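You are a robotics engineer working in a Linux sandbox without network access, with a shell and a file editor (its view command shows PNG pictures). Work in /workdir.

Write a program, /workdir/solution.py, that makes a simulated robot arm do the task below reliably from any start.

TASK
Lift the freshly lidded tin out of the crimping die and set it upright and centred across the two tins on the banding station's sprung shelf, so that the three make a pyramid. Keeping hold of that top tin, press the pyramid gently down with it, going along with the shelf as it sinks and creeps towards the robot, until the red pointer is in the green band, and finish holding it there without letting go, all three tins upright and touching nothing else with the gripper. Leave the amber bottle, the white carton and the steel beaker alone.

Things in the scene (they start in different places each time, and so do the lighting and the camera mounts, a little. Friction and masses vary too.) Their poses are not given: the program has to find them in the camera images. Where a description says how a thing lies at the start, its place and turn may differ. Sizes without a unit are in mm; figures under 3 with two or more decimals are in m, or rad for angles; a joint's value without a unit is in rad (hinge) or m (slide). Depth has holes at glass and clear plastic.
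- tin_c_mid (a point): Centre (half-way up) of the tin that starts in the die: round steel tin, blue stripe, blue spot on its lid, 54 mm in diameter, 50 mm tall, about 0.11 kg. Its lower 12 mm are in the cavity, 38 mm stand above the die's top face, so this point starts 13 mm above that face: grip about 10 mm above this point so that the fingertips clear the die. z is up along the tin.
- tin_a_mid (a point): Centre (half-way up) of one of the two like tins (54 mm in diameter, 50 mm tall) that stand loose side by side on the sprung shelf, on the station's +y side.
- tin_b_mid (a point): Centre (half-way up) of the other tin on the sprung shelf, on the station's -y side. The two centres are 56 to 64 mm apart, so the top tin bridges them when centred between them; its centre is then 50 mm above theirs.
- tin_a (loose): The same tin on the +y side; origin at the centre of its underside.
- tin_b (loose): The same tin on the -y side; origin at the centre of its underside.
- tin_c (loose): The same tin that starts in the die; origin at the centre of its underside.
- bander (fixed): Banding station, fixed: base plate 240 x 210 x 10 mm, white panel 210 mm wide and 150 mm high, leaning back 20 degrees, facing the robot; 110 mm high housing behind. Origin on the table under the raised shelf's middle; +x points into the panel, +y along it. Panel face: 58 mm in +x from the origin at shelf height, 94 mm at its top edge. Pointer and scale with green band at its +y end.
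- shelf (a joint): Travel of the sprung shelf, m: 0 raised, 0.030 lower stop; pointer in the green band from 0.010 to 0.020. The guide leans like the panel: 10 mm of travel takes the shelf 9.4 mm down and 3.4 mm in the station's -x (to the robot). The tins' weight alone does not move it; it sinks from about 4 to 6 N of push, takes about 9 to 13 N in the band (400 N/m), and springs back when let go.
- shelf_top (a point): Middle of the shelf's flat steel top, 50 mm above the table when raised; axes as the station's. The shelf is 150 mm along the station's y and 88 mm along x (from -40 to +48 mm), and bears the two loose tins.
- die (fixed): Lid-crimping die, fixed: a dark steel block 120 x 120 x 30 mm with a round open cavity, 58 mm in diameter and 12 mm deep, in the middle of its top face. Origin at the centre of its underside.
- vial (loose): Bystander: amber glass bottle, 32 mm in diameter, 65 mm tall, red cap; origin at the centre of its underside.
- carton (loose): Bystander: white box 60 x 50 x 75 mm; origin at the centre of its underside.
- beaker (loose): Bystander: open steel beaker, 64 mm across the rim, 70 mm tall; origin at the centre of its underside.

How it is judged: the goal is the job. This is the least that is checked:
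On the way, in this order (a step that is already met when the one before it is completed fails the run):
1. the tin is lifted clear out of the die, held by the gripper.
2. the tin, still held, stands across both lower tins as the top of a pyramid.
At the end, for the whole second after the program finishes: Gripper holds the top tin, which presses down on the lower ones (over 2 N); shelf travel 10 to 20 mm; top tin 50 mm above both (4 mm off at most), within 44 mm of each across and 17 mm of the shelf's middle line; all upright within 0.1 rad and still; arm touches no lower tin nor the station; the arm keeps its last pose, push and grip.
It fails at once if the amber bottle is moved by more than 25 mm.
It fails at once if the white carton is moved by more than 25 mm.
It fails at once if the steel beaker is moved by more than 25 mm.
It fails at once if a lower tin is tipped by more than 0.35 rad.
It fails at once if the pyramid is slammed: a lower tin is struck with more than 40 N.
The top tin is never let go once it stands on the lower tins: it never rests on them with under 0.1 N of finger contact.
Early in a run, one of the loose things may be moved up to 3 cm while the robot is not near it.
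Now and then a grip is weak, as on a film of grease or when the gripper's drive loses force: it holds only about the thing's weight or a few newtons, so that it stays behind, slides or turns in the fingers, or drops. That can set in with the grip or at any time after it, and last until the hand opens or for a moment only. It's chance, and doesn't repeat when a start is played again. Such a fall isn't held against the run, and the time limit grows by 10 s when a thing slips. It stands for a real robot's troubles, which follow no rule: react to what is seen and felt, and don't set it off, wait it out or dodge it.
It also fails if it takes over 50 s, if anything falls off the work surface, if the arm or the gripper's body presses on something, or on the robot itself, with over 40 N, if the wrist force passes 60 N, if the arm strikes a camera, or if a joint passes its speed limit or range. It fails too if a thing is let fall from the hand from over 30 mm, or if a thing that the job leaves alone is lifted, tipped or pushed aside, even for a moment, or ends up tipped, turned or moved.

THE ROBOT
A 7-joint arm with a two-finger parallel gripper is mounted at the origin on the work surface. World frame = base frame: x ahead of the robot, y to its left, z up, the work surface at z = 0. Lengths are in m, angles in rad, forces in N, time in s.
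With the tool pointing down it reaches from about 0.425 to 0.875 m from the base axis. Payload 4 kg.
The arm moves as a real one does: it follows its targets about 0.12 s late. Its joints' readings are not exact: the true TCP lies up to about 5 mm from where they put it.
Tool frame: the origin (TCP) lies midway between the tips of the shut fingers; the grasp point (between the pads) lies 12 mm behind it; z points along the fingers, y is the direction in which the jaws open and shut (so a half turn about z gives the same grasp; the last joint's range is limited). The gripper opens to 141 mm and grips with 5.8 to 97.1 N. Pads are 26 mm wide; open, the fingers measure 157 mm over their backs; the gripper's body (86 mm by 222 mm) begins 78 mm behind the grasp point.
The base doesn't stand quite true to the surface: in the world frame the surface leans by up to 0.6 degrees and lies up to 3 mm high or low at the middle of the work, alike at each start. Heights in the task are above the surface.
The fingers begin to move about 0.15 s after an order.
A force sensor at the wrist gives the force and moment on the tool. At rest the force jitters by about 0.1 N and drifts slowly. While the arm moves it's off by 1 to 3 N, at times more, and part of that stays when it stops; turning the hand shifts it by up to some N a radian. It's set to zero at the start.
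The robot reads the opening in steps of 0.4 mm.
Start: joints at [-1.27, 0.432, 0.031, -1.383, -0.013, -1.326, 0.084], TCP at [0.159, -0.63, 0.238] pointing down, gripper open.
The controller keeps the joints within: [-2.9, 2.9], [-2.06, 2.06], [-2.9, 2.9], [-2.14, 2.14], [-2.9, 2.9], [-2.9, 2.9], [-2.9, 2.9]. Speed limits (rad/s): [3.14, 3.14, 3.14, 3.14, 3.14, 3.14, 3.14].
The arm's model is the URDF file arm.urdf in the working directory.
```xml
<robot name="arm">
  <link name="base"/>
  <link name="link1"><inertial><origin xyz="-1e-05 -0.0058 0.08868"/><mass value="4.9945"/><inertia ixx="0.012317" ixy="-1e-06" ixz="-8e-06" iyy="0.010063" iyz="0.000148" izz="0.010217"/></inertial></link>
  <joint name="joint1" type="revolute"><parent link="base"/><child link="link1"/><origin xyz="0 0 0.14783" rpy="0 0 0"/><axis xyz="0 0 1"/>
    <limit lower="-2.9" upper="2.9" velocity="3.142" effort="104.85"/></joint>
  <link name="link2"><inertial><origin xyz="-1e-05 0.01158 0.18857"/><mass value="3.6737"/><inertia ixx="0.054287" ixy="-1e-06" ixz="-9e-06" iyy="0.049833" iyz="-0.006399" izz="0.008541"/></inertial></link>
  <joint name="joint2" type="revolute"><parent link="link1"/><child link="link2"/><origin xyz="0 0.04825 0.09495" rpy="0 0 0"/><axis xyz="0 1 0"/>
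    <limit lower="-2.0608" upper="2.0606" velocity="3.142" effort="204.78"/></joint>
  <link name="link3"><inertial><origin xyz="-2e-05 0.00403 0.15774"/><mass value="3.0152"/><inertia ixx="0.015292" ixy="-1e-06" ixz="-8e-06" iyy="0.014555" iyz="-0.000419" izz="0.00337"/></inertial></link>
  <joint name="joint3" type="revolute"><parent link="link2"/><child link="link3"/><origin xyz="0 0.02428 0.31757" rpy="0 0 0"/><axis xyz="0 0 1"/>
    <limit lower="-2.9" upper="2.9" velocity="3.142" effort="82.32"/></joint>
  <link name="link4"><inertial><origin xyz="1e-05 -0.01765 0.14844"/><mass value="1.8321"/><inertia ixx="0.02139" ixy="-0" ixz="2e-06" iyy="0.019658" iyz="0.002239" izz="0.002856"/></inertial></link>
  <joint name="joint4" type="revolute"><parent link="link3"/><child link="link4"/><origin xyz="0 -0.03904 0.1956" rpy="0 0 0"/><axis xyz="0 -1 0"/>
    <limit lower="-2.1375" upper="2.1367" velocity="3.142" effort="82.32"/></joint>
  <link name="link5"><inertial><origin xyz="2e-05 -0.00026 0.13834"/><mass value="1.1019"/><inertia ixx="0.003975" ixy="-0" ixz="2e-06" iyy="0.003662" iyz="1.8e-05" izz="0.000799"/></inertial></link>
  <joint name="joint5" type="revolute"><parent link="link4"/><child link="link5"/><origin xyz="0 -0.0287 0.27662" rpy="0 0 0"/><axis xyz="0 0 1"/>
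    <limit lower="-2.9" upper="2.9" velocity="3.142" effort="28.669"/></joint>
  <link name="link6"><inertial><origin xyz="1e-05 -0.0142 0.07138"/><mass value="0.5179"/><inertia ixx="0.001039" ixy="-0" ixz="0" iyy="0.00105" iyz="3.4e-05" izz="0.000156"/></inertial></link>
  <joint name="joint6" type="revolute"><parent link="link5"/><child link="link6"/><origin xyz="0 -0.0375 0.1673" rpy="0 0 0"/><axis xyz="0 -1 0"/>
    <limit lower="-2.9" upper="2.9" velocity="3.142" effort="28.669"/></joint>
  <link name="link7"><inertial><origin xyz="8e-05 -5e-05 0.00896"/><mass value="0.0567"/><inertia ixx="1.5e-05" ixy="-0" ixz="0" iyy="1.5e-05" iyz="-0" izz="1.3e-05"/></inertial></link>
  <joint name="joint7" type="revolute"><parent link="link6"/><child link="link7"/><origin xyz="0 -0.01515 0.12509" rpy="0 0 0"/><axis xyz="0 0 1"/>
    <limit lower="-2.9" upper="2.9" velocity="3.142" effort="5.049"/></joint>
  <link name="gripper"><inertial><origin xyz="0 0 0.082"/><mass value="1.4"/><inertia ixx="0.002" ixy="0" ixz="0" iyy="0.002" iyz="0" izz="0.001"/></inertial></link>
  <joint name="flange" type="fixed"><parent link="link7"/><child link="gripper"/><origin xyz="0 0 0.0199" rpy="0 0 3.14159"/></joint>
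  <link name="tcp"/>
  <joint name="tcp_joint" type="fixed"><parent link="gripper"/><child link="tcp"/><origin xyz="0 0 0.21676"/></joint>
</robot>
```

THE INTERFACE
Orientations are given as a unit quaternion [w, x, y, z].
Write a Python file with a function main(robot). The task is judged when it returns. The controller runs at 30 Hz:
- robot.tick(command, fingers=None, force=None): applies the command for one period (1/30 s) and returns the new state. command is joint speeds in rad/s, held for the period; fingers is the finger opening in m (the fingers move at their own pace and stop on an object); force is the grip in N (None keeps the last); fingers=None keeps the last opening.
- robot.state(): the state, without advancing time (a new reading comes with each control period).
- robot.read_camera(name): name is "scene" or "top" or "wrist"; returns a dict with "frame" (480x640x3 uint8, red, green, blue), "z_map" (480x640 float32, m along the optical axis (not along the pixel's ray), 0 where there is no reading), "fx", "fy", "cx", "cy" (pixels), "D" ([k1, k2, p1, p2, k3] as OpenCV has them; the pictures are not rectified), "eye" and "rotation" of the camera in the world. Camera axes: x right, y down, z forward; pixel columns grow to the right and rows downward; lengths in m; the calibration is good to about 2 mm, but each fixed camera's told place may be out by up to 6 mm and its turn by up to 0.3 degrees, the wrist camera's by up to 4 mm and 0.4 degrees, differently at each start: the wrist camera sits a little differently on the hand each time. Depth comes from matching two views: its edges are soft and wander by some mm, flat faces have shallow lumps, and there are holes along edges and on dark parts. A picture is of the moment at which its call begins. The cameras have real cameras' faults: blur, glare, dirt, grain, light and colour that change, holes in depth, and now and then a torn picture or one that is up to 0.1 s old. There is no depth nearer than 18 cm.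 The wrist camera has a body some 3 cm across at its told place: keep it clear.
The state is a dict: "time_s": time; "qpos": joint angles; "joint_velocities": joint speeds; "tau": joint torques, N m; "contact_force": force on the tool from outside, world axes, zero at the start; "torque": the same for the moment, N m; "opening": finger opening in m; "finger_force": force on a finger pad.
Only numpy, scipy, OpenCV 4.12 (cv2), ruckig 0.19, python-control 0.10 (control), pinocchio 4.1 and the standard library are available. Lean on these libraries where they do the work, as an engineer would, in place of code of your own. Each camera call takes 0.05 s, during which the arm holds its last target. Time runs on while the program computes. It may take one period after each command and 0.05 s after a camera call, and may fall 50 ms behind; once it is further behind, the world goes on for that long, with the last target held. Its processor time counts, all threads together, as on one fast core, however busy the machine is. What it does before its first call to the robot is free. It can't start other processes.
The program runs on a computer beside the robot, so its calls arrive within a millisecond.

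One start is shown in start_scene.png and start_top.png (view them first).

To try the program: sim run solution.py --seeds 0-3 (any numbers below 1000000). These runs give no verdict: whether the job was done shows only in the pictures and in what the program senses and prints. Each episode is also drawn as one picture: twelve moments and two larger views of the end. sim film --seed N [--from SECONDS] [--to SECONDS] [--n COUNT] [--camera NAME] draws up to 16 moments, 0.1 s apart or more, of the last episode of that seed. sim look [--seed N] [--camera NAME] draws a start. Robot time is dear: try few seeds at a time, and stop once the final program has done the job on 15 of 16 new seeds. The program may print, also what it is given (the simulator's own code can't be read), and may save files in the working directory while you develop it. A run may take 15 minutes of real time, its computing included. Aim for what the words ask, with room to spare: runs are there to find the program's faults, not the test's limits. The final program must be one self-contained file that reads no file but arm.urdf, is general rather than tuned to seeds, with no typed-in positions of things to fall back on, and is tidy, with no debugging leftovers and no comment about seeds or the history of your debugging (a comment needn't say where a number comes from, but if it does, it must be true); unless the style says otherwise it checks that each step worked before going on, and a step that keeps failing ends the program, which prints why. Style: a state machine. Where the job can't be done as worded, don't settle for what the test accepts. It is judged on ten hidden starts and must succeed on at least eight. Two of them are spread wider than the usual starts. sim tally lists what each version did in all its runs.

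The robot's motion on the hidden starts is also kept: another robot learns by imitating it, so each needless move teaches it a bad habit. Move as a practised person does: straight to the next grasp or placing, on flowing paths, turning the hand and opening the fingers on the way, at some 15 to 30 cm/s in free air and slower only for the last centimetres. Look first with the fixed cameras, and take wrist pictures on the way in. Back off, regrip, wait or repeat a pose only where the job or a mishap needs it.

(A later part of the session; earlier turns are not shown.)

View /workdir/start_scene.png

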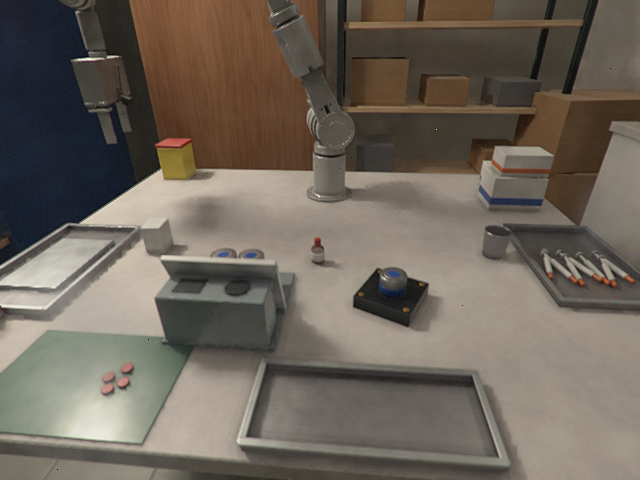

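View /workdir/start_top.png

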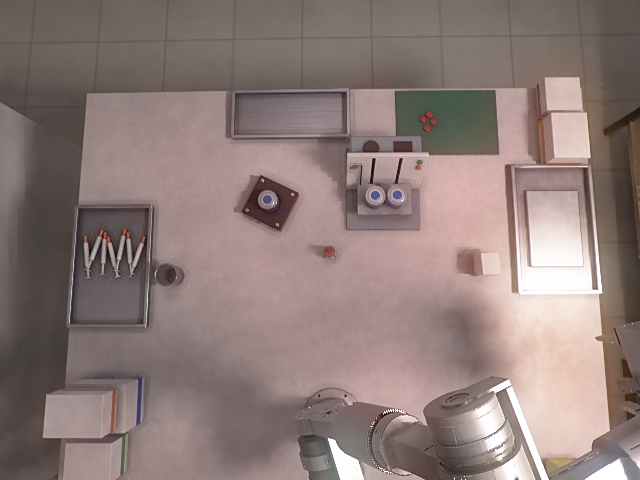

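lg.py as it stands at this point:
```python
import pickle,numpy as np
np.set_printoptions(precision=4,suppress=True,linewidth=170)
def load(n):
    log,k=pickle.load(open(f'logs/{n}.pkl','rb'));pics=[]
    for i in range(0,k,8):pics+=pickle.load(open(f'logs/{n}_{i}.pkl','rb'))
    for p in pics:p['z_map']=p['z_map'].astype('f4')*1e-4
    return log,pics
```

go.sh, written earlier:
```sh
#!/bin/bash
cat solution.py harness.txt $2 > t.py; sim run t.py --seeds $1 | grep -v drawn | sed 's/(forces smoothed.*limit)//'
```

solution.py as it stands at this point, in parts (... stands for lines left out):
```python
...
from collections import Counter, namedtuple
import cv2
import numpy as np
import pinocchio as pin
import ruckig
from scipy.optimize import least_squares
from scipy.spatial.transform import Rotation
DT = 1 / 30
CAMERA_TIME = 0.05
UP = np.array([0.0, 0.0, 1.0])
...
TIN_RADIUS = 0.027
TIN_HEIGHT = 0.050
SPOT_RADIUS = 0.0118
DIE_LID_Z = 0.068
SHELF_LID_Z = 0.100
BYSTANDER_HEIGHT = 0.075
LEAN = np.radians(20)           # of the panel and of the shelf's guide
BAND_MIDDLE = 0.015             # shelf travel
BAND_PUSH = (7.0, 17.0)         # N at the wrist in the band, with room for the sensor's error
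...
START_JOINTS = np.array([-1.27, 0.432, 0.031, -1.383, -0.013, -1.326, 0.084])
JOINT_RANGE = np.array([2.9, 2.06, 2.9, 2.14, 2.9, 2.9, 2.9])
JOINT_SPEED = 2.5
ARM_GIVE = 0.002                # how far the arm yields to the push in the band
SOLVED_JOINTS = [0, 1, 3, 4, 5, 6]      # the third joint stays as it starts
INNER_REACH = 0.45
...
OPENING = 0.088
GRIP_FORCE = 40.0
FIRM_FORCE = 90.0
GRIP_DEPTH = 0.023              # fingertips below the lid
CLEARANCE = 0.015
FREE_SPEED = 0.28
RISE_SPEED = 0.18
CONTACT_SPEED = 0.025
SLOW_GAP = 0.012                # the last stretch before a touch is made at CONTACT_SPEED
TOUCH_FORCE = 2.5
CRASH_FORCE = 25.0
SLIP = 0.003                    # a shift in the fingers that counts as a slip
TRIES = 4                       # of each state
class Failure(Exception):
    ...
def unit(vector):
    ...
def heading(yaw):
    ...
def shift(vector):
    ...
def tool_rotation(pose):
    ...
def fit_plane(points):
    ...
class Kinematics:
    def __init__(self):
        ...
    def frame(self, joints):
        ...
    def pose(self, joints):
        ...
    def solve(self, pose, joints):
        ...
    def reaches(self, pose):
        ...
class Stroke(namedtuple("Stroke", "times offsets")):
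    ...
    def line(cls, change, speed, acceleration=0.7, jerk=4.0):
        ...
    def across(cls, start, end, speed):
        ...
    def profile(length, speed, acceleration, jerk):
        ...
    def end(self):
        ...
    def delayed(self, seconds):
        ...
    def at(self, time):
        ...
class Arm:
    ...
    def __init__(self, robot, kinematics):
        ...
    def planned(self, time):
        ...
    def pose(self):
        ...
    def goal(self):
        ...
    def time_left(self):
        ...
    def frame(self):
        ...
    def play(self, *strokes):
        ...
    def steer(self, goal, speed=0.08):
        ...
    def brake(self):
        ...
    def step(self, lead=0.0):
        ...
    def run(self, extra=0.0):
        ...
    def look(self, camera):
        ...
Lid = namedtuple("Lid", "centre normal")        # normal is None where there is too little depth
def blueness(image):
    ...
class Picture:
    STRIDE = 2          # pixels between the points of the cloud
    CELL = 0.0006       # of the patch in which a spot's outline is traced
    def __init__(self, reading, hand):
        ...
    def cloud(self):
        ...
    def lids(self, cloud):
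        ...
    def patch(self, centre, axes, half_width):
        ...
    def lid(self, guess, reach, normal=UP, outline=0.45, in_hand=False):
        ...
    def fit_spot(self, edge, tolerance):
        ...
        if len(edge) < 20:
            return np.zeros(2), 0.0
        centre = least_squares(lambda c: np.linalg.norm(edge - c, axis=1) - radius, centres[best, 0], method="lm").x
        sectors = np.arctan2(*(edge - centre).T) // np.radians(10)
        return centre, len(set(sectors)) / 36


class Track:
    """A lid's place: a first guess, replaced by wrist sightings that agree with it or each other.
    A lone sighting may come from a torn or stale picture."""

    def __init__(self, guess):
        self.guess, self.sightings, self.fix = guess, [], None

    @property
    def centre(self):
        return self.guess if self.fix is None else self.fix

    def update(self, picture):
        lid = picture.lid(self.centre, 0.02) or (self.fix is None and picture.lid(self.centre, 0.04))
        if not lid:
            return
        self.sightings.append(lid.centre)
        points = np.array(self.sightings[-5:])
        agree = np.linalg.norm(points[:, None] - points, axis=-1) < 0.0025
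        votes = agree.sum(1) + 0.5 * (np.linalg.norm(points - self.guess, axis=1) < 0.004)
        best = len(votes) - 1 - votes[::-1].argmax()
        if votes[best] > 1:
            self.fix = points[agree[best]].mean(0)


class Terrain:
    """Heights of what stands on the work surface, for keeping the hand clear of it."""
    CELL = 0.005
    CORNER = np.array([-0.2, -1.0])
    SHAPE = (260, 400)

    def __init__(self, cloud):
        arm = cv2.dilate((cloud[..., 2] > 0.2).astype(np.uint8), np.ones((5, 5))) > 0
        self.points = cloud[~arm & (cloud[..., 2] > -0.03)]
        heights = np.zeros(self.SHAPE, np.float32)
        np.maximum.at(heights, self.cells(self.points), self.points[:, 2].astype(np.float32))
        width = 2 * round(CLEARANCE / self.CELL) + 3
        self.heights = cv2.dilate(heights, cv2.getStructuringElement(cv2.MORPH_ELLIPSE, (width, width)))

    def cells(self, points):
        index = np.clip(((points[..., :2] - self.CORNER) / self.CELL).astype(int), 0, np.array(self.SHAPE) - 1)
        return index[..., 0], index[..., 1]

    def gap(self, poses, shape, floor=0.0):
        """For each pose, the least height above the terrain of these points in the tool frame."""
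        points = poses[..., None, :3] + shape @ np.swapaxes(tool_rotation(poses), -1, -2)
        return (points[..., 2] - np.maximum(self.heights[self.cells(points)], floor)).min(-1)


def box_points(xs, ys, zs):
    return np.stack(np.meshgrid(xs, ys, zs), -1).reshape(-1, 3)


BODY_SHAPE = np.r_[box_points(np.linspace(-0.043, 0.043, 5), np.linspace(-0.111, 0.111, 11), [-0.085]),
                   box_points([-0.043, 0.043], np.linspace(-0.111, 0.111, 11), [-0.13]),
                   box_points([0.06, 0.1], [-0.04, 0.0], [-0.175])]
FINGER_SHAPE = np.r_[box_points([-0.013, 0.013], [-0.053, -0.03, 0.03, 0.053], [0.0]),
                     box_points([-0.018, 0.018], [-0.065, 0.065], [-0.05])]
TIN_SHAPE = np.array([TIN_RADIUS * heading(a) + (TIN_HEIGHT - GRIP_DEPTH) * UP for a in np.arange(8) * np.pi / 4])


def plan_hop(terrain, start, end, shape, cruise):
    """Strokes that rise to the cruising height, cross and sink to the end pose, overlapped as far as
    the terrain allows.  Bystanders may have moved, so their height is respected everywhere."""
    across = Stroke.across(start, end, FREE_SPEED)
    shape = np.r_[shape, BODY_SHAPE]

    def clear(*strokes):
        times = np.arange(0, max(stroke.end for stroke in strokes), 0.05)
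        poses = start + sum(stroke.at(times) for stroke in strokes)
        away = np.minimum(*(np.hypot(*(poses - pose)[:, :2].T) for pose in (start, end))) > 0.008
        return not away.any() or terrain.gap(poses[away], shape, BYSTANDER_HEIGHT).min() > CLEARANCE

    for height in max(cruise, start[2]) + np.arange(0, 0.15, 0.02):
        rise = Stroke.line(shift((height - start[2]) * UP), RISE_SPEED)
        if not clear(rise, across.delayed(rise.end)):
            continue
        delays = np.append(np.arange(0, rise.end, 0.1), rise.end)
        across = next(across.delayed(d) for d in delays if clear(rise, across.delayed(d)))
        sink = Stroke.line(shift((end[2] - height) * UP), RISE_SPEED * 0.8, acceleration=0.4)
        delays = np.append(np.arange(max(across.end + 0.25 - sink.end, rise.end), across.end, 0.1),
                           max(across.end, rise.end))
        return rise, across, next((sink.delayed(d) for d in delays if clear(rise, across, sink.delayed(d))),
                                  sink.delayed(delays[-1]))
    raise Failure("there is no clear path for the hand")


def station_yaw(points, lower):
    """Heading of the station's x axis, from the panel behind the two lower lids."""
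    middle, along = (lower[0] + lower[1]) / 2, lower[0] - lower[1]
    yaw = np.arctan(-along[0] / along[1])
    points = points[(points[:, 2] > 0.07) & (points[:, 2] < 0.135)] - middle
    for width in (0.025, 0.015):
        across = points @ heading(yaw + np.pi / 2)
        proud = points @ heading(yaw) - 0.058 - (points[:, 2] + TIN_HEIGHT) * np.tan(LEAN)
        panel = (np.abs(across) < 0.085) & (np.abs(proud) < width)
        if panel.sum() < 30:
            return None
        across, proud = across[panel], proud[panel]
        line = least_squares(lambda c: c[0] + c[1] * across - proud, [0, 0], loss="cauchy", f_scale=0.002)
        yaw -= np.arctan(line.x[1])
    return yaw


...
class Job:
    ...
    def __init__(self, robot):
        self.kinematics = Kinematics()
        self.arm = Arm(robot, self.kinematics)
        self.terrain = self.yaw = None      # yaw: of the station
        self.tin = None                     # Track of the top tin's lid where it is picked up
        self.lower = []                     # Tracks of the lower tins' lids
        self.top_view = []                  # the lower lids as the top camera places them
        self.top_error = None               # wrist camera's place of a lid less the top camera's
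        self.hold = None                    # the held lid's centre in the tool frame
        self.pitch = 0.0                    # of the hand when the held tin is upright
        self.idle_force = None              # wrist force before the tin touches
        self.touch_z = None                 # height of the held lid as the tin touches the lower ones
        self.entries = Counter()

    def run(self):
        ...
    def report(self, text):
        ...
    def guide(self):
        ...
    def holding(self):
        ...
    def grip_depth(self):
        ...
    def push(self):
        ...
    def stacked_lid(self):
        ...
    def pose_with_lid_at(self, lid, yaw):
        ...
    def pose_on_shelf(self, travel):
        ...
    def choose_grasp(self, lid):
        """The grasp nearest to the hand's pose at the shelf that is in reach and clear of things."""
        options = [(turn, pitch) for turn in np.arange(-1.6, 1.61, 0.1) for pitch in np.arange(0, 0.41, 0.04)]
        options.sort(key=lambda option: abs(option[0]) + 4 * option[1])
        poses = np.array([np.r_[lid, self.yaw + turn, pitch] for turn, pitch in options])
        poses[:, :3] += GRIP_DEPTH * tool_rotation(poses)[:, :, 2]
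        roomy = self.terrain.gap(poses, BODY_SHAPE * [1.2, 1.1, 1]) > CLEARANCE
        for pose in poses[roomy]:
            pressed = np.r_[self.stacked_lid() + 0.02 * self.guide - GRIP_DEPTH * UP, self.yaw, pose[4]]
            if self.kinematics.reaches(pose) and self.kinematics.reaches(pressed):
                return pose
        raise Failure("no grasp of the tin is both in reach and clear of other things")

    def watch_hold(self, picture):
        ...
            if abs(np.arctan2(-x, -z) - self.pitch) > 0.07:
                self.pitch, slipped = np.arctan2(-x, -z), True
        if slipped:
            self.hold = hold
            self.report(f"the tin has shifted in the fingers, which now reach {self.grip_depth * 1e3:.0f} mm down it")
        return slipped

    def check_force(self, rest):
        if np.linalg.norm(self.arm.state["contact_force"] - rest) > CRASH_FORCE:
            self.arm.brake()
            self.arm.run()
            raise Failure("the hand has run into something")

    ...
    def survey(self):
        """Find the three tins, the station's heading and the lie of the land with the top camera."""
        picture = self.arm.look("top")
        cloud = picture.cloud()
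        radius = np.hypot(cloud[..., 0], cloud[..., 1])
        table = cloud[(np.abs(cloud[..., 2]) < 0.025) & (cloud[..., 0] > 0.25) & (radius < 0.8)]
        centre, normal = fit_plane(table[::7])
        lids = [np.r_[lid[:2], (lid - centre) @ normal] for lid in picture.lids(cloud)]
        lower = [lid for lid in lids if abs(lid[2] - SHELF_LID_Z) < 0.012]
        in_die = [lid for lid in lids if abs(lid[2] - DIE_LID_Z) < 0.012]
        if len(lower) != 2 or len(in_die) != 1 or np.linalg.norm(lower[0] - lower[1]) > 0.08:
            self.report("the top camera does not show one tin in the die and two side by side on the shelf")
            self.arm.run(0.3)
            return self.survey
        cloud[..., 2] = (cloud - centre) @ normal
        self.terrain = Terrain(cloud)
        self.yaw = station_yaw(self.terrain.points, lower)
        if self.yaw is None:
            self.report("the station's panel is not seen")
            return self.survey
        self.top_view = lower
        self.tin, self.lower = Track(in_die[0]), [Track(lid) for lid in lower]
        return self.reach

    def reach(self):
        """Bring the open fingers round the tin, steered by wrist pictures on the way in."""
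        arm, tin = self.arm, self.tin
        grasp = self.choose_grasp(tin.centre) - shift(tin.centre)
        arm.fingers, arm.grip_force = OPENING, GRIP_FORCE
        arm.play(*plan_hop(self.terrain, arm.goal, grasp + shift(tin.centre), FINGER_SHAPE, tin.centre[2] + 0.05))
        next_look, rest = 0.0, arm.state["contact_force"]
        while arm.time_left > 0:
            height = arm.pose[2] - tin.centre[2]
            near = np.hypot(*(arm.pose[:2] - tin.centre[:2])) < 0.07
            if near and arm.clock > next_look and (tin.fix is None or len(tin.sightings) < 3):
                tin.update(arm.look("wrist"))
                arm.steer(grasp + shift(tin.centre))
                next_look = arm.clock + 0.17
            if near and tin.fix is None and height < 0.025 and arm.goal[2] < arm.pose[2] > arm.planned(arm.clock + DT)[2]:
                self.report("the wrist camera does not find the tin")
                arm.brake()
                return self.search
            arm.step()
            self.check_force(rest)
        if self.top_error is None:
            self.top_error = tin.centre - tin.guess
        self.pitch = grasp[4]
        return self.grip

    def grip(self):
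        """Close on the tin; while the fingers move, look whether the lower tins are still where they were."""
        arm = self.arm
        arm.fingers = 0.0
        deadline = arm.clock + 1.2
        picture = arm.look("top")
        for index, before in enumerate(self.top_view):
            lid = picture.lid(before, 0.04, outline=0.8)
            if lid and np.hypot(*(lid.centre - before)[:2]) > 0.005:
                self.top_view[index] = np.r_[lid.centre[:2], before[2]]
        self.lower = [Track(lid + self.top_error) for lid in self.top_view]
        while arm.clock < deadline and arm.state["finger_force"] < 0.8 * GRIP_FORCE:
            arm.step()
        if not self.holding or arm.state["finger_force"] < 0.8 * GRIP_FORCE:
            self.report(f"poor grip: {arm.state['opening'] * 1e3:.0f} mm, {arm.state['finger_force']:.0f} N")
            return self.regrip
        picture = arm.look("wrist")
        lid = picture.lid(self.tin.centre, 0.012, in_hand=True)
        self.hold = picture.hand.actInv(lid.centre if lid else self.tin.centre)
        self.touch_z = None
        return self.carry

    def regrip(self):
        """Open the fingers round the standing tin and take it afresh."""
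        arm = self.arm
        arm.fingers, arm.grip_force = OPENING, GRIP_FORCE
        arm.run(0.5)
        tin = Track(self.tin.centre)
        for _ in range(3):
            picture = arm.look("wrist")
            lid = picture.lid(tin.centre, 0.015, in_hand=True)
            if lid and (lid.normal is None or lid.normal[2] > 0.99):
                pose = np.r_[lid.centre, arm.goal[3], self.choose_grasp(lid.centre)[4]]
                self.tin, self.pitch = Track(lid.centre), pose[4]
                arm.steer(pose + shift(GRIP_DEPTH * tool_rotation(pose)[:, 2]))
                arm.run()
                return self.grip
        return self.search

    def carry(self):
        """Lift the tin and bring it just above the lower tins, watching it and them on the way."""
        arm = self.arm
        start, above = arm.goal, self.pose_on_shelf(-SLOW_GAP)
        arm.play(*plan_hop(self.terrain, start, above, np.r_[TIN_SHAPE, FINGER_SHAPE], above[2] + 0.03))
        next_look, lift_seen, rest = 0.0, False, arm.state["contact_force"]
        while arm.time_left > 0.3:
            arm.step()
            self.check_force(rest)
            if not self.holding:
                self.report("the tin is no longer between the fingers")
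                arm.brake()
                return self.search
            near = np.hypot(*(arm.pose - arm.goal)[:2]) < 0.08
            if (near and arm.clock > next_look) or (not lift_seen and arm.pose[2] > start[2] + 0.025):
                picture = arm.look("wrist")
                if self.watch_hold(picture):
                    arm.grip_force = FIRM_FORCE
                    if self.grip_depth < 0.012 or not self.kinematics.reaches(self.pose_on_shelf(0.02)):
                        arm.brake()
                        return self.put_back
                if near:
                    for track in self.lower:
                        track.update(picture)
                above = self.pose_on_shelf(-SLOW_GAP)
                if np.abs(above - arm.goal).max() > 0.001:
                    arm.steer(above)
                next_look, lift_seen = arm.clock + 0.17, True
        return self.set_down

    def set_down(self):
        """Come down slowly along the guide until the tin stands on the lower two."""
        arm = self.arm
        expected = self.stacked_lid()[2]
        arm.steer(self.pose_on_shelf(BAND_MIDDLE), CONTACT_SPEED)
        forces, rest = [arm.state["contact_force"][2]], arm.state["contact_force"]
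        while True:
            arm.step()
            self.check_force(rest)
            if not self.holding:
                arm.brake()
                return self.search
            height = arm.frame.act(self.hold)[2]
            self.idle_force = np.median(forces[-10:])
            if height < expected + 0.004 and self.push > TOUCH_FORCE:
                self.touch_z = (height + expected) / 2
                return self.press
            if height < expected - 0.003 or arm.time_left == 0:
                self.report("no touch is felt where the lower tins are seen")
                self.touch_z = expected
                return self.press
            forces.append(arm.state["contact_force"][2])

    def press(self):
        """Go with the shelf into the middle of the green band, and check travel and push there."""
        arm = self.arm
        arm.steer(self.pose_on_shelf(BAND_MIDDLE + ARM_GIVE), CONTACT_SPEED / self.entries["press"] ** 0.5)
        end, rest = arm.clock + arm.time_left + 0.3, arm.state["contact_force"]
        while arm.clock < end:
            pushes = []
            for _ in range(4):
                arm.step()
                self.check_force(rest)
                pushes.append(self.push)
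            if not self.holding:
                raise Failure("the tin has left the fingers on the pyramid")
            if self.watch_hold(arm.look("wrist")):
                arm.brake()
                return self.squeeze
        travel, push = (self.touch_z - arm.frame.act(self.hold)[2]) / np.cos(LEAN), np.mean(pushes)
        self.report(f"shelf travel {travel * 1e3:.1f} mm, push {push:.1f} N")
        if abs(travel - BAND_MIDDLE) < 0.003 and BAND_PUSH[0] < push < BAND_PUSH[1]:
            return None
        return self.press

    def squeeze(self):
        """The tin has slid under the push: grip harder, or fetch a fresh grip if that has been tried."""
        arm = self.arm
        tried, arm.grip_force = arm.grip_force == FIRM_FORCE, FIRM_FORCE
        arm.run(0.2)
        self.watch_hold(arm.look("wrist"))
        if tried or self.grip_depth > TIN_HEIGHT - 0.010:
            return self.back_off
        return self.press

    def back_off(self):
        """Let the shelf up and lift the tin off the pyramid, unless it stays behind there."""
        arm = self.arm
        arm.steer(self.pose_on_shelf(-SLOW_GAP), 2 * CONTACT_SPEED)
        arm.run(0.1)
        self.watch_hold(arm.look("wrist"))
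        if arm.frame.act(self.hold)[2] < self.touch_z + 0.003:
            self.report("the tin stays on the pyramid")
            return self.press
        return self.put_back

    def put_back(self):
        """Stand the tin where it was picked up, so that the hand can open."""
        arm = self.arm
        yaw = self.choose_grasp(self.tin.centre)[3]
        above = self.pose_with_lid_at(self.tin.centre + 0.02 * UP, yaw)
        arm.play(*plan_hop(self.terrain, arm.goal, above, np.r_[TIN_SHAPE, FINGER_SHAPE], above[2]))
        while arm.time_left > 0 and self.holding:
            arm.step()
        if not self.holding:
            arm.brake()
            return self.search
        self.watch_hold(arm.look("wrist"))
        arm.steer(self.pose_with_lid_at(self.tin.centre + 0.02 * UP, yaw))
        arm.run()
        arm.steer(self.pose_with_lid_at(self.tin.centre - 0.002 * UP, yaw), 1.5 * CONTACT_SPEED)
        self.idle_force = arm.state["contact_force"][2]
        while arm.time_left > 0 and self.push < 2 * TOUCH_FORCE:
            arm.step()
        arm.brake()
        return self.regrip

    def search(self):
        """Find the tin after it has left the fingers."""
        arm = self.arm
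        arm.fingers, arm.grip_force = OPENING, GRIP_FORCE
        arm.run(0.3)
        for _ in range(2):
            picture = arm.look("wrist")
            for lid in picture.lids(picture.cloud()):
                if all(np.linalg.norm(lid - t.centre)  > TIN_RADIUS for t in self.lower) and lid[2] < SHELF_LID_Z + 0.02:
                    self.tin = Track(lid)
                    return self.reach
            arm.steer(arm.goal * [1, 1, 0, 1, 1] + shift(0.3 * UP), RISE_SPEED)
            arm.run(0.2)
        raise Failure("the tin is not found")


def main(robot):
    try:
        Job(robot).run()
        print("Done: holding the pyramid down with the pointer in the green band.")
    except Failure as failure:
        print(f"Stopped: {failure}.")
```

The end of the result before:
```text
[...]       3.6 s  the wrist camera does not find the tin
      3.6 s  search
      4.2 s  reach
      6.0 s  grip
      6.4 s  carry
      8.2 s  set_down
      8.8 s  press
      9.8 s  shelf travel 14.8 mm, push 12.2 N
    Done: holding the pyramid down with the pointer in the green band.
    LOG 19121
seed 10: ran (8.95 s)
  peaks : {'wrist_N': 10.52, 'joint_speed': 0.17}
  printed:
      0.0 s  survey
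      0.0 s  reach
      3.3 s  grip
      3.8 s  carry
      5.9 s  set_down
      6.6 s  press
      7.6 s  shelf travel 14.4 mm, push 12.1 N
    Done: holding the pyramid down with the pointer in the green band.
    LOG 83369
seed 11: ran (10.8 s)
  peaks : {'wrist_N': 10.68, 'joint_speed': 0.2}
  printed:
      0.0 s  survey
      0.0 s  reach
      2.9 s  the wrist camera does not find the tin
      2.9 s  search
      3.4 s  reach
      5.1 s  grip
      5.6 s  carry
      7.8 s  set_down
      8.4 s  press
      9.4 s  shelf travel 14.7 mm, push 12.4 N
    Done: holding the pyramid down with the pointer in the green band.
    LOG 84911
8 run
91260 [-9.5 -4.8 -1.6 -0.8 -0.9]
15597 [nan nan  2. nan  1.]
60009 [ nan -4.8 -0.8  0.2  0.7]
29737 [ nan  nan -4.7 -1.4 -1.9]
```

```bash
cd /workdir; python - <<'E'
from lg import *;import solution as S,cv2
K=S.Kinematics();ims=[]
for n in ['15384','84018','19121','84911']:
    log,pics=load(n);P=S.Picture(pics[0],None);L=min(P.lids(P.cloud()),key=lambda l:l[2]);print(n,L)
    for p in pics[1:5]:
        P=S.Picture(p,K.frame(p['state']['qpos']));l=P.lid(L,.02);print('  %.2f'%p['state']['time_s'],P.hand.translation,l and l.centre);ims.append(cv2.resize(p['frame'][...,::-1],(480,360)))
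cv2.imwrite('m.png',np.vstack([np.hstack(ims[i:i+4]) for i in range(0,16,4)]))
E
```

View /workdir/m.png

```text
15384 [0.5321 0.1365 0.0688]
  3.48 [0.5584 0.0546 0.1577] None
  3.70 [0.5452 0.1057 0.1266] [0.5388 0.1332 0.0705]
  4.38 [0.5311 0.1396 0.0734] [0.5385 0.1338 0.0703]
  4.47 [0.5311 0.1394 0.0732] [0.5385 0.1337 0.0704]
84018 [0.4336 0.307  0.0718]
  4.22 [0.4848 0.2434 0.1539] [0.437  0.3156 0.073 ]
  4.43 [0.4551 0.2851 0.1228] [0.4396 0.3098 0.0729]
  5.08 [0.4315 0.3098 0.0742] [0.4395 0.31   0.0728]
  5.17 [0.4315 0.3095 0.074 ] [0.4394 0.3101 0.0728]
19121 [0.5032 0.1047 0.0741]
  3.32 [0.5285 0.0277 0.1429] None
  3.53 [0.5155 0.0765 0.1118] [0.5002 0.0987 0.0728]
  4.18 [0.5023 0.1081 0.0637] [0.5    0.0994 0.0729]
  4.27 [0.5022 0.1077 0.0634] [0.5    0.0994 0.0729]
84911 [ 0.4199 -0.0505  0.0727]
  2.52 [ 0.4351 -0.1315  0.1583] None
  2.73 [ 0.4277 -0.0838  0.129 ] [ 0.4254 -0.0535  0.0697]
  3.42 [ 0.4169 -0.0467  0.077 ] [ 0.4254 -0.053   0.0699]
  3.50 [ 0.4167 -0.047   0.0768] [ 0.4254 -0.053   0.07  ]
```

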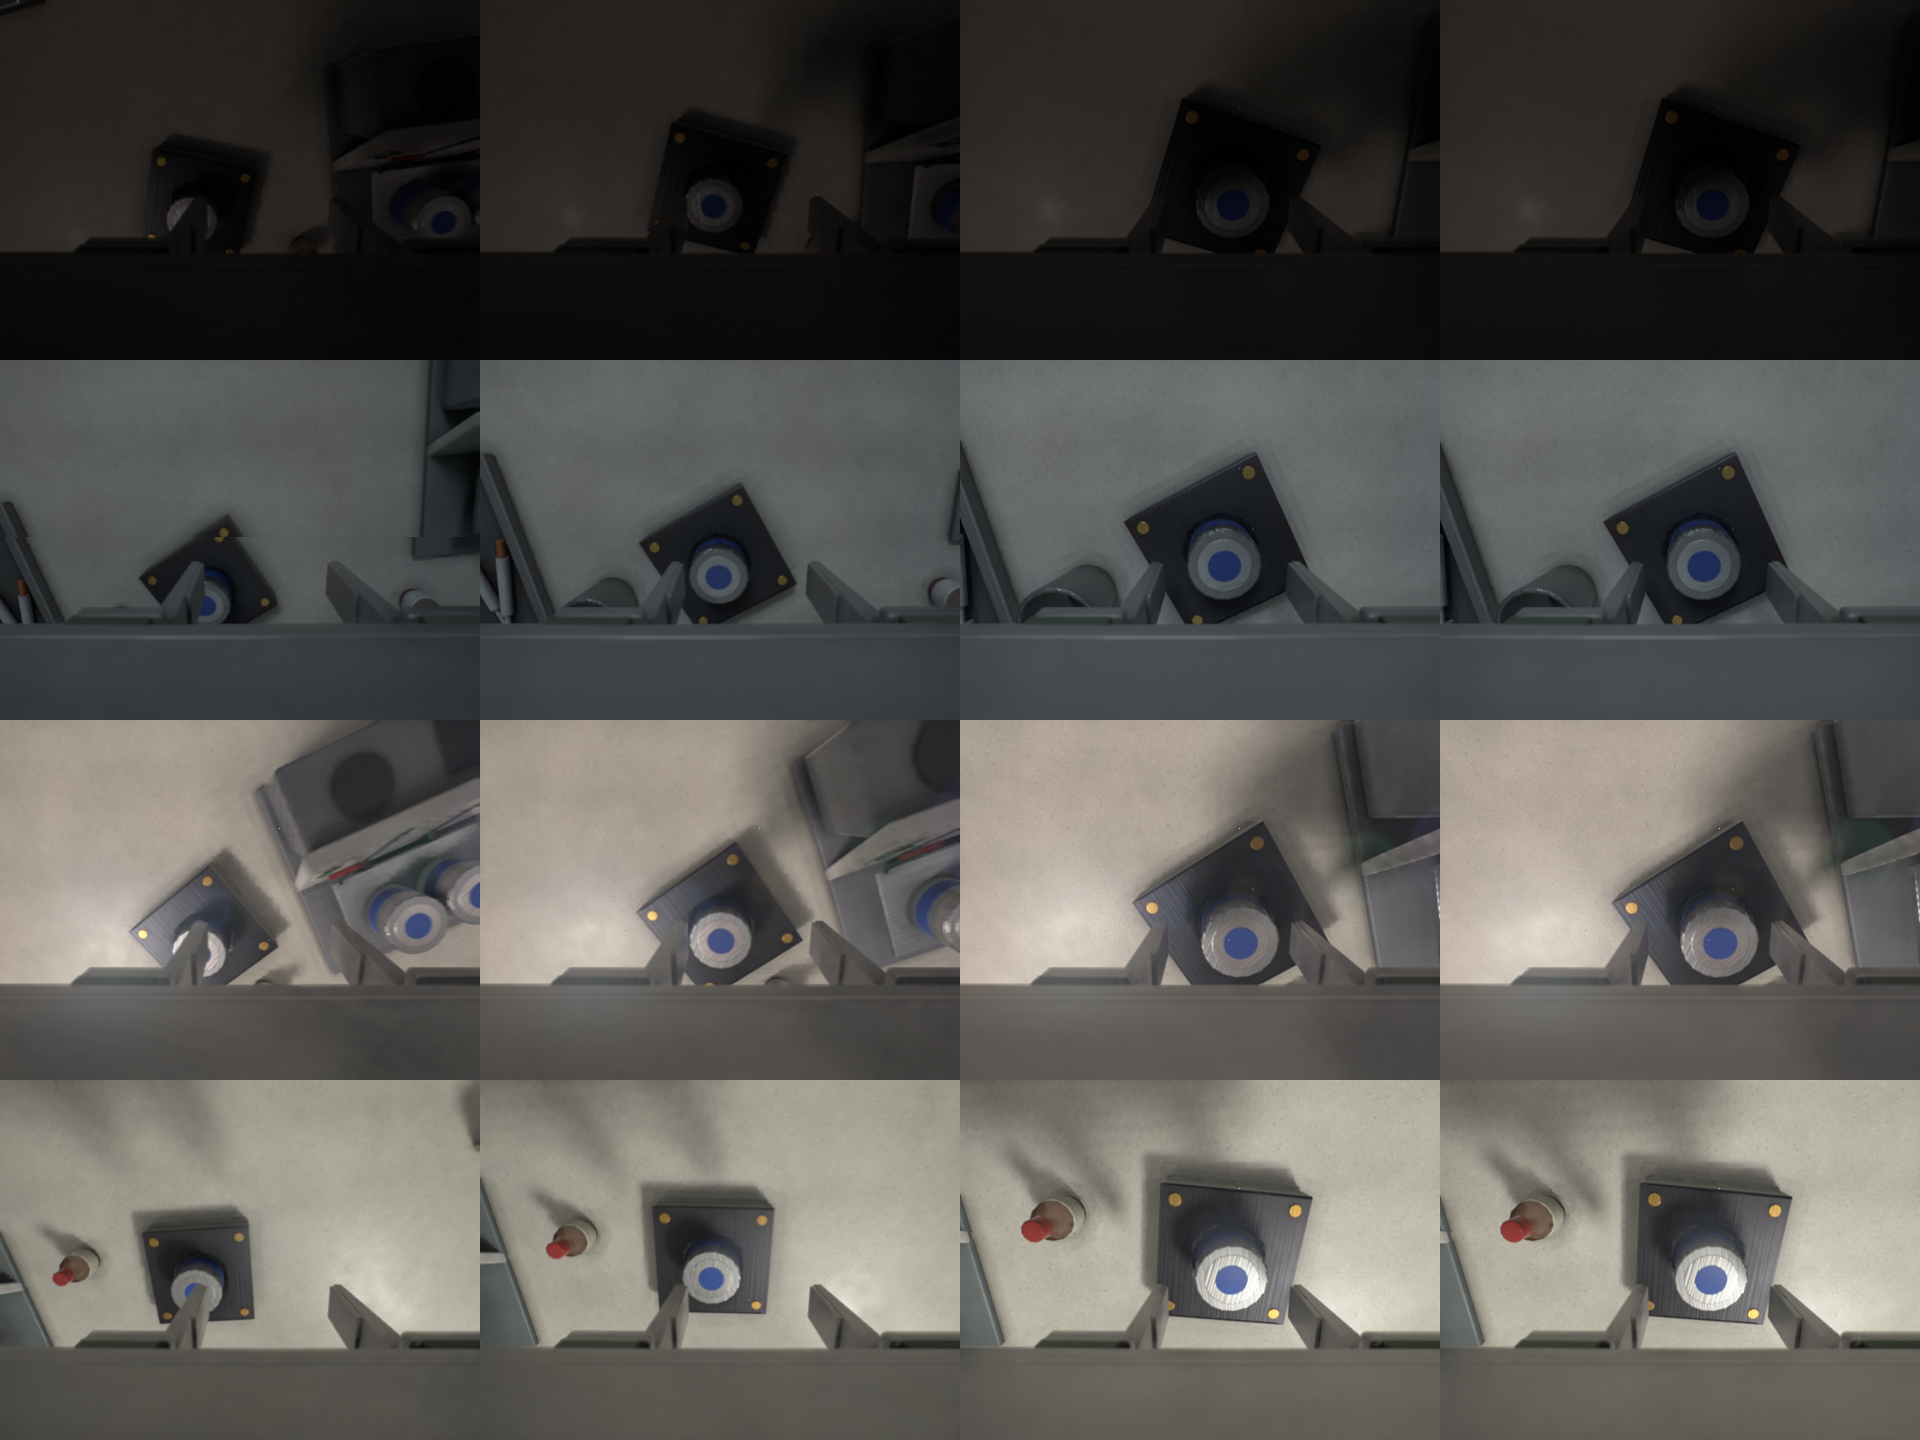

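```bash
cd /workdir; python - <<'E'
s=open('solution.py').read()
def rep(a,b):
    global s
    assert s.count(a)==1,(s.count(a),a);s=s.replace(a,b)
def between(a,b,new):
    global s
    i=s.index(a);j=s.index(b,i);s=s[:i]+new+s[j:]
between('class Track:','class Terrain:','''class Track:
    """A lid's place: a first guess, good to `trust`, replaced by wrist sightings that agree with it or,
    better, with each other.  A lone sighting may come from a torn or stale picture."""

    def __init__(self, guess, trust):
        self.guess, self.trust = guess, trust
        self.sightings, self.fix, self.confirmed = [], None, False

    @property
    def centre(self):
        return self.guess if self.fix is None else self.fix

    def update(self, picture):
        lid = picture.lid(self.centre, 0.02) or (self.fix is None and picture.lid(self.centre, 0.04))
        if not lid:
            return
        self.sightings.append(lid.centre)
        points = np.array(self.sightings[-5:])
        agree = np.linalg.norm(points[:, None] - points, axis=-1) < 0.002
        votes = agree.sum(1) + 0.5 * (np.linalg.norm(points - self.guess, axis=1) < self.trust)
        best = len(votes) - 1 - votes[::-1].argmax()
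        if votes[best] > 1:
            self.fix, self.confirmed = points[agree[best]].mean(0), votes[best] >= 2


''')
between('class Terrain:','def box_points','''class Terrain:
    """Heights of what stands on the work surface, for keeping the hand clear of it."""
    CELL = 0.005
    CORNER = np.array([-0.2, -1.0])
    SHAPE = (260, 400)

    def __init__(self):
        self.heights = np.zeros(self.SHAPE, np.float32)
        self.widened = {}

    def add(self, cloud, lid):
        """Take in a picture's points, less those of the arm and of the tin with this lid."""
        arm = cv2.dilate((cloud[..., 2] > 0.2).astype(np.uint8), np.ones((5, 5))) > 0
        tin = np.linalg.norm(cloud[..., :2] - lid[:2], axis=-1) < TIN_RADIUS + 0.01
        points = cloud[~arm & ~tin & (cloud[..., 2] > 0)]
        np.maximum.at(self.heights, self.cells(points), points[:, 2].astype(np.float32))
        self.widened = {}

    def cells(self, points):
        index = np.clip(((points[..., :2] - self.CORNER) / self.CELL).astype(int), 0, np.array(self.SHAPE) - 1)
        return index[..., 0], index[..., 1]

    def gap(self, poses, shape, margin=0.02, floor=0.0):
        """For each pose, the least height of these tool-frame points above the terrain within the margin."""
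        if margin not in self.widened:
            width = 2 * round(margin / self.CELL) + 1
            disc = cv2.getStructuringElement(cv2.MORPH_ELLIPSE, (width, width))
            self.widened[margin] = cv2.dilate(self.heights, disc)
        points = poses[..., None, :3] + shape @ np.swapaxes(tool_rotation(poses), -1, -2)
        return (points[..., 2] - np.maximum(self.widened[margin][self.cells(points)], floor)).min(-1)


''')
rep('def plan_hop(terrain, start, end, shape, cruise):','def plan_hop(terrain, start, end, shape, cruise, floor=BYSTANDER_HEIGHT):')
rep("Bystanders may have moved, so their height is respected everywhere.","Loose things may have moved, so the way leads above the floor height everywhere.")
rep("terrain.gap(poses[away], shape, BYSTANDER_HEIGHT)","terrain.gap(poses[away], shape, floor=floor)")
rep("def station_yaw(points, lower):","def station_yaw(cloud, lower):")
rep("points = points[(points[:, 2] > 0.07) & (points[:, 2] < 0.135)] - middle","points = cloud[(cloud[..., 2] > 0.07) & (cloud[..., 2] < 0.135)] - middle")
rep('''        self.terrain = self.yaw = None      # yaw: of the station
''','''        self.terrain = Terrain()
        self.yaw = None                     # of the station
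        self.die = None                     # where the top tin's lid is while it stands in the die
''')
rep('''        self.terrain = Terrain(cloud)
        self.yaw = station_yaw(self.terrain.points, lower)''','''        self.yaw = station_yaw(cloud, lower)''')
rep('''        self.top_view = lower
        self.tin, self.lower = Track(in_die[0]), [Track(lid) for lid in lower]''','''        self.terrain.add(cloud, in_die[0])
        self.top_view = lower
        self.tin, self.lower = Track(in_die[0], TOP_TRUST), [Track(lid, TOP_TRUST) for lid in lower]''')
rep("TRIES = 4 ","TOP_TRUST = 0.015               # of a place found by the top camera alone\nWRIST_TRUST = 0.004             # of a place tied in with the wrist camera\nTRIES = 4 ")
rep('''        for pose in poses[roomy]:''','''        if lid[2] < DIE_LID_Z - 0.008 or self.entries["search"]:
            roomy &= self.terrain.gap(poses, FINGER_SHAPE, margin=0.005) > 0.003
        for pose in poses[roomy]:''')
rep('if lid[2] < DIE_LID_Z - 0.008 or self.entries["search"]:','if self.die is not None and np.linalg.norm(lid - self.die) > 0.01:')
between('    def reach(self):','    def grip(self):','''    def reach(self):
        """Bring the open fingers round the tin, steered by wrist pictures on the way in."""
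        arm, tin = self.arm, self.tin
        grasp = self.choose_grasp(tin.centre) - shift(tin.centre)
        start, end = arm.goal, grasp + shift(tin.centre)
        floor = max(tin.centre[2] + 0.03, BYSTANDER_HEIGHT)
        arm.fingers, arm.grip_force = OPENING, GRIP_FORCE
        arm.play(*plan_hop(self.terrain, start, end, FINGER_SHAPE, floor + CLEARANCE + 0.005, floor))
        next_look, rest = 0.0, arm.state["contact_force"]
        while arm.time_left > 0:
            arm.step()
            self.check_force(rest)
            if np.hypot(*(arm.pose - arm.goal)[:2]) > 0.03:
                continue
            if arm.clock > next_look and not tin.confirmed:
                tin.update(arm.look("wrist"))
                arm.steer(grasp + shift(tin.centre))
                next_look = arm.clock + 0.1
            if tin.fix is None and arm.pose[2] < tin.centre[2] + 0.015:
                self.report("the wrist camera does not find the tin")
                arm.brake()
                return self.search
        if self.die is None:
            self.die, self.top_error = tin.centre, tin.centre - tin.guess
        self.pitch = grasp[4]
        return self.grip

''')
rep("self.lower = [Track(lid + self.top_error) for lid in self.top_view]","self.lower = [Track(lid + self.top_error, WRIST_TRUST) for lid in self.top_view]")
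between('    def regrip(self):','    def set_down(self):','''    def regrip(self):
        """Open the fingers round the standing tin and take it afresh."""
        arm = self.arm
        arm.fingers, arm.grip_force = OPENING, GRIP_FORCE
        arm.run(0.5)
        for _ in range(3):
            lid = arm.look("wrist").lid(self.tin.centre, 0.015, in_hand=True)
            if lid:
                pose = np.r_[lid.centre, arm.goal[3], self.choose_grasp(lid.centre)[4]]
                self.tin, self.pitch = Track(lid.centre, WRIST_TRUST), pose[4]
                arm.steer(pose + shift(GRIP_DEPTH * tool_rotation(pose)[:, 2]))
                arm.run()
                return self.grip
        return self.search

    def carry(self):
        """Lift the tin and bring it just above the lower tins, watching it and them on the way."""
        arm = self.arm
        above = self.pose_on_shelf(-SLOW_GAP)
        arm.play(*plan_hop(self.terrain, arm.goal, above, LOADED_SHAPE, above[2] + 0.03))
        next_look, rest = arm.clock + 0.25, arm.state["contact_force"]
        while arm.time_left > 0.3:
            arm.step()
            self.check_force(rest)
            if not self.holding:
                return self.search
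            if arm.state["finger_force"] < GRIP_FORCE / 3:
                self.report("the grip has lost its force")
                return self.put_back
            distance = np.hypot(*(arm.pose - arm.goal)[:2])
            if arm.clock < next_look or 0.08 < distance < 0.12:
                continue
            picture = arm.look("wrist")
            if self.watch_hold(picture):
                if not self.tighten() or self.grip_depth < 0.012 or abs(self.pitch) > 0.5:
                    return self.put_back
            if distance < 0.08:
                for track in self.lower:
                    track.update(picture)
            above = self.pose_on_shelf(-SLOW_GAP)
            if np.abs(above - arm.goal).max() > 0.001:
                arm.steer(above)
            next_look = arm.clock + (0.17 if distance < 0.08 else 0.35)
        return self.set_down

''')
rep('''            if not self.holding:
                arm.brake()
                return self.search
            height''','''            if not self.holding:
                return self.search
            height''')
rep('''                raise Failure("the tin has left the fingers on the pyramid")''','''                return self.search''')
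rep('''                self.report("the wrist camera does not find the tin")
                arm.brake()
''','''                self.report("the wrist camera does not find the tin")
''')
rep('''    def check_force(self, rest):''','''    def tighten(self):
        """Grip as firmly as may be; False if the grip is that firm already."""
        before, self.arm.grip_force = self.arm.grip_force, FIRM_FORCE
        return before < FIRM_FORCE

    def check_force(self, rest):''')
between('    def squeeze(self):','def main(robot):','''    def squeeze(self):
        """The tin has slid under the push: grip harder, or fetch a fresh grip if that has been tried."""
        if not self.tighten():
            return self.back_off
        self.arm.run(0.2)
        self.watch_hold(self.arm.look("wrist"))
        if self.grip_depth > TIN_HEIGHT - 0.010 or self.arm.state["finger_force"] < GRIP_FORCE / 3:
            return self.back_off
        return self.press

    def back_off(self):
        """Let the shelf up and lift the tin off the pyramid, unless it stays behind there."""
        arm = self.arm
        arm.steer(self.pose_on_shelf(-0.008), 2 * CONTACT_SPEED)
        arm.run(0.1)
        self.watch_hold(arm.look("wrist"))
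        if arm.frame.act(self.hold)[2] < self.touch_z + 0.003:
            self.report("the tin stays on the pyramid")
            return self.press
        return self.put_back

    def put_back(self):
        """Stand the tin in the die, so that the hand can open."""
        arm = self.arm
        arm.brake()
        yaw = self.choose_grasp(self.die)[3]
        over_cavity = np.hypot(*(arm.frame.act(self.hold) - self.die)[:2]) < 0.004
        if not over_cavity:
            above = self.pose_with_lid_at(self.die + 0.025 * UP, yaw)
            arm.play(*plan_hop(self.terrain, arm.goal, above, LOADED_SHAPE, above[2]))
        rest = arm.state["contact_force"]
        while arm.time_left > 0 and self.holding:
            arm.step()
            self.check_force(rest)
        if not self.holding:
            return self.search
        self.watch_hold(arm.look("wrist"))
        height = max(arm.frame.act(self.hold)[2] - self.die[2], 0.0)
        arm.steer(self.pose_with_lid_at(self.die + min(height, 0.02) * UP, yaw))
        arm.run()
        arm.steer(self.pose_with_lid_at(self.die - 0.002 * UP, yaw), 1.5 * CONTACT_SPEED)
        self.idle_force = arm.state["contact_force"][2]
        while arm.time_left > 0 and self.push < 2 * TOUCH_FORCE:
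            arm.step()
        arm.brake()
        self.tin = Track(self.die, WRIST_TRUST)
        return self.regrip

    def search(self):
        """Find the tin after it has left the fingers: from where the hand is, then from higher up."""
        arm = self.arm
        arm.brake()
        arm.fingers, arm.grip_force = OPENING, GRIP_FORCE
        arm.run(0.4)
        here = arm.goal
        higher = np.r_[here[:2] - 0.04 * unit(here[:2]), 0.3, here[3], 0.0]
        for lookout in (here, higher, higher):
            arm.play(*plan_hop(self.terrain, arm.goal, lookout, FINGER_SHAPE, lookout[2]) if lookout is not here else ())
            arm.run(0.1)
            picture = arm.look("wrist")
            cloud = picture.cloud()
            for lid in picture.lids(cloud):
                if all(np.linalg.norm(lid - track.centre) > TIN_RADIUS for track in self.lower):
                    self.tin = Track(lid, WRIST_TRUST)
                    return self.reach
        raise Failure("the tin is not found standing with its lid up")


''')
rep('''TIN_SHAPE = np.array([TIN_RADIUS * heading(a) + (TIN_HEIGHT - GRIP_DEPTH) * UP for a in np.arange(8) * np.pi / 4])''','''LOADED_SHAPE = np.r_[FINGER_SHAPE, [TIN_RADIUS * heading(angle) + (TIN_HEIGHT - GRIP_DEPTH) * UP
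                                    for angle in np.arange(8) * np.pi / 4]]''')
open('solution.py','w').write(s)
E
cat > hook_drop.txt <<'E'

_H=dict(t0=None,n=0)
def HOOK(r,c,fingers,force):
    st=r.r.state();t=st['time_s']
    if _H['t0'] is None and st['finger_force']>30:
        _H['t0']=t;_H['d']=.1+(abs(r.pics[0]['eye'][1]*1e6)%1)*1.9;print('  inject drop after %.2f'%_H['d'])
    if _H['t0'] is not None and fingers==0 and 0<t-_H['t0']-_H['d']+.15<.2: fingers=.058
    return c,fingers,force
E
./go.sh 4-11 hook_drop.txt
```

```text
seed 4: ran (11.42 s)
  peaks : {'wrist_N': 12.94, 'joint_speed': 0.17}
  printed:
      0.0 s  survey
      0.0 s  reach
      3.2 s  grip
      inject drop after 0.21
      3.7 s  carry
      3.9 s  the grip has lost its force
      3.9 s  put_back
      4.1 s  the tin has shifted in the fingers, which now reach 16 mm down it
      4.7 s  regrip
      5.8 s  grip
      6.2 s  carry
      8.5 s  set_down
      9.2 s  press
     10.1 s  shelf travel 14.5 mm, push 10.8 N
    Done: holding the pyramid down with the pointer in the green band.
    LOG 26061
seed 5: ran (14.02 s)
  peaks : {'wrist_N': 10.7, 'joint_speed': 0.19}
  printed:
      0.0 s  survey
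      0.0 s  reach
      4.5 s  grip
      inject drop after 1.85
      4.9 s  carry
      6.8 s  the grip has lost its force
      6.8 s  put_back
      7.1 s  search
      7.9 s  reach
      9.6 s  grip
     10.0 s  carry
     11.1 s  set_down
     11.8 s  press
     12.7 s  shelf travel 15.0 mm, push 11.4 N
    Done: holding the pyramid down with the pointer in the green band.
    LOG 15384
seed 6: ran (9.27 s)
  peaks : {'wrist_N': 5.49, 'joint_speed': 0.16}
  printed:
      0.0 s  survey
      0.0 s  reach
      3.8 s  grip
      inject drop after 1.03
      4.2 s  carry
      5.2 s  the grip has lost its force
      5.2 s  put_back
      5.6 s  search
    Stopped: the tin is not found standing with its lid up.
    LOG 86982
seed 7: ran (11.27 s)
  peaks : {'wrist_N': 3.76, 'joint_speed': 0.22}
  printed:
      0.0 s  survey
      0.0 s  reach
      5.2 s  grip
      inject drop after 1.62
      5.7 s  carry
      7.3 s  the grip has lost its force
      7.3 s  put_back
      7.6 s  search
    Stopped: the tin is not found standing with its lid up.
    LOG 84018
seed 8: ran (13.1 s)
  peaks : {'wrist_N': 10.93, 'joint_speed': 0.19}
  printed:
      0.0 s  survey
      0.0 s  reach
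      3.5 s  grip
      inject drop after 0.82
      3.9 s  carry
      4.8 s  the grip has lost its force
      4.8 s  put_back
      5.1 s  search
      5.8 s  reach
      7.1 s  grip
      7.6 s  carry
     10.1 s  set_down
     10.7 s  press
     11.8 s  shelf travel 14.5 mm, push 11.7 N
    Done: holding the pyramid down with the pointer in the green band.
    LOG 35242
seed 9: ran (9.97 s)
  peaks : {'wrist_N': 8.03, 'joint_speed': 0.3}
  printed:
      0.0 s  survey
      0.0 s  reach
      4.3 s  grip
      inject drop after 1.16
      4.8 s  carry
      5.9 s  the grip has lost its force
      5.9 s  put_back
      6.2 s  search
    Stopped: the tin is not found standing with its lid up.
    LOG 19121
seed 10: ran (8.95 s)
  peaks : {'wrist_N': 4.28, 'joint_speed': 0.17}
  printed:
      0.0 s  survey
      0.0 s  reach
      3.4 s  grip
      inject drop after 1.13
      3.8 s  carry
      5.0 s  the grip has lost its force
      5.0 s  put_back
      5.3 s  search
    Stopped: the tin is not found standing with its lid up.
    LOG 83369
seed 11: ran (7.62 s)
  peaks : {'wrist_N': 4.73, 'joint_speed': 0.2}
  printed:
      0.0 s  survey
      0.0 s  reach
      3.5 s  grip
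      inject drop after 1.20
      4.0 s  carry
      5.2 s  the grip has lost its force
      5.2 s  put_back
      5.5 s  search
      6.3 s  reach
    Stopped: no grasp of the tin is both in reach and clear of other things.
    LOG 84911
8 run
```

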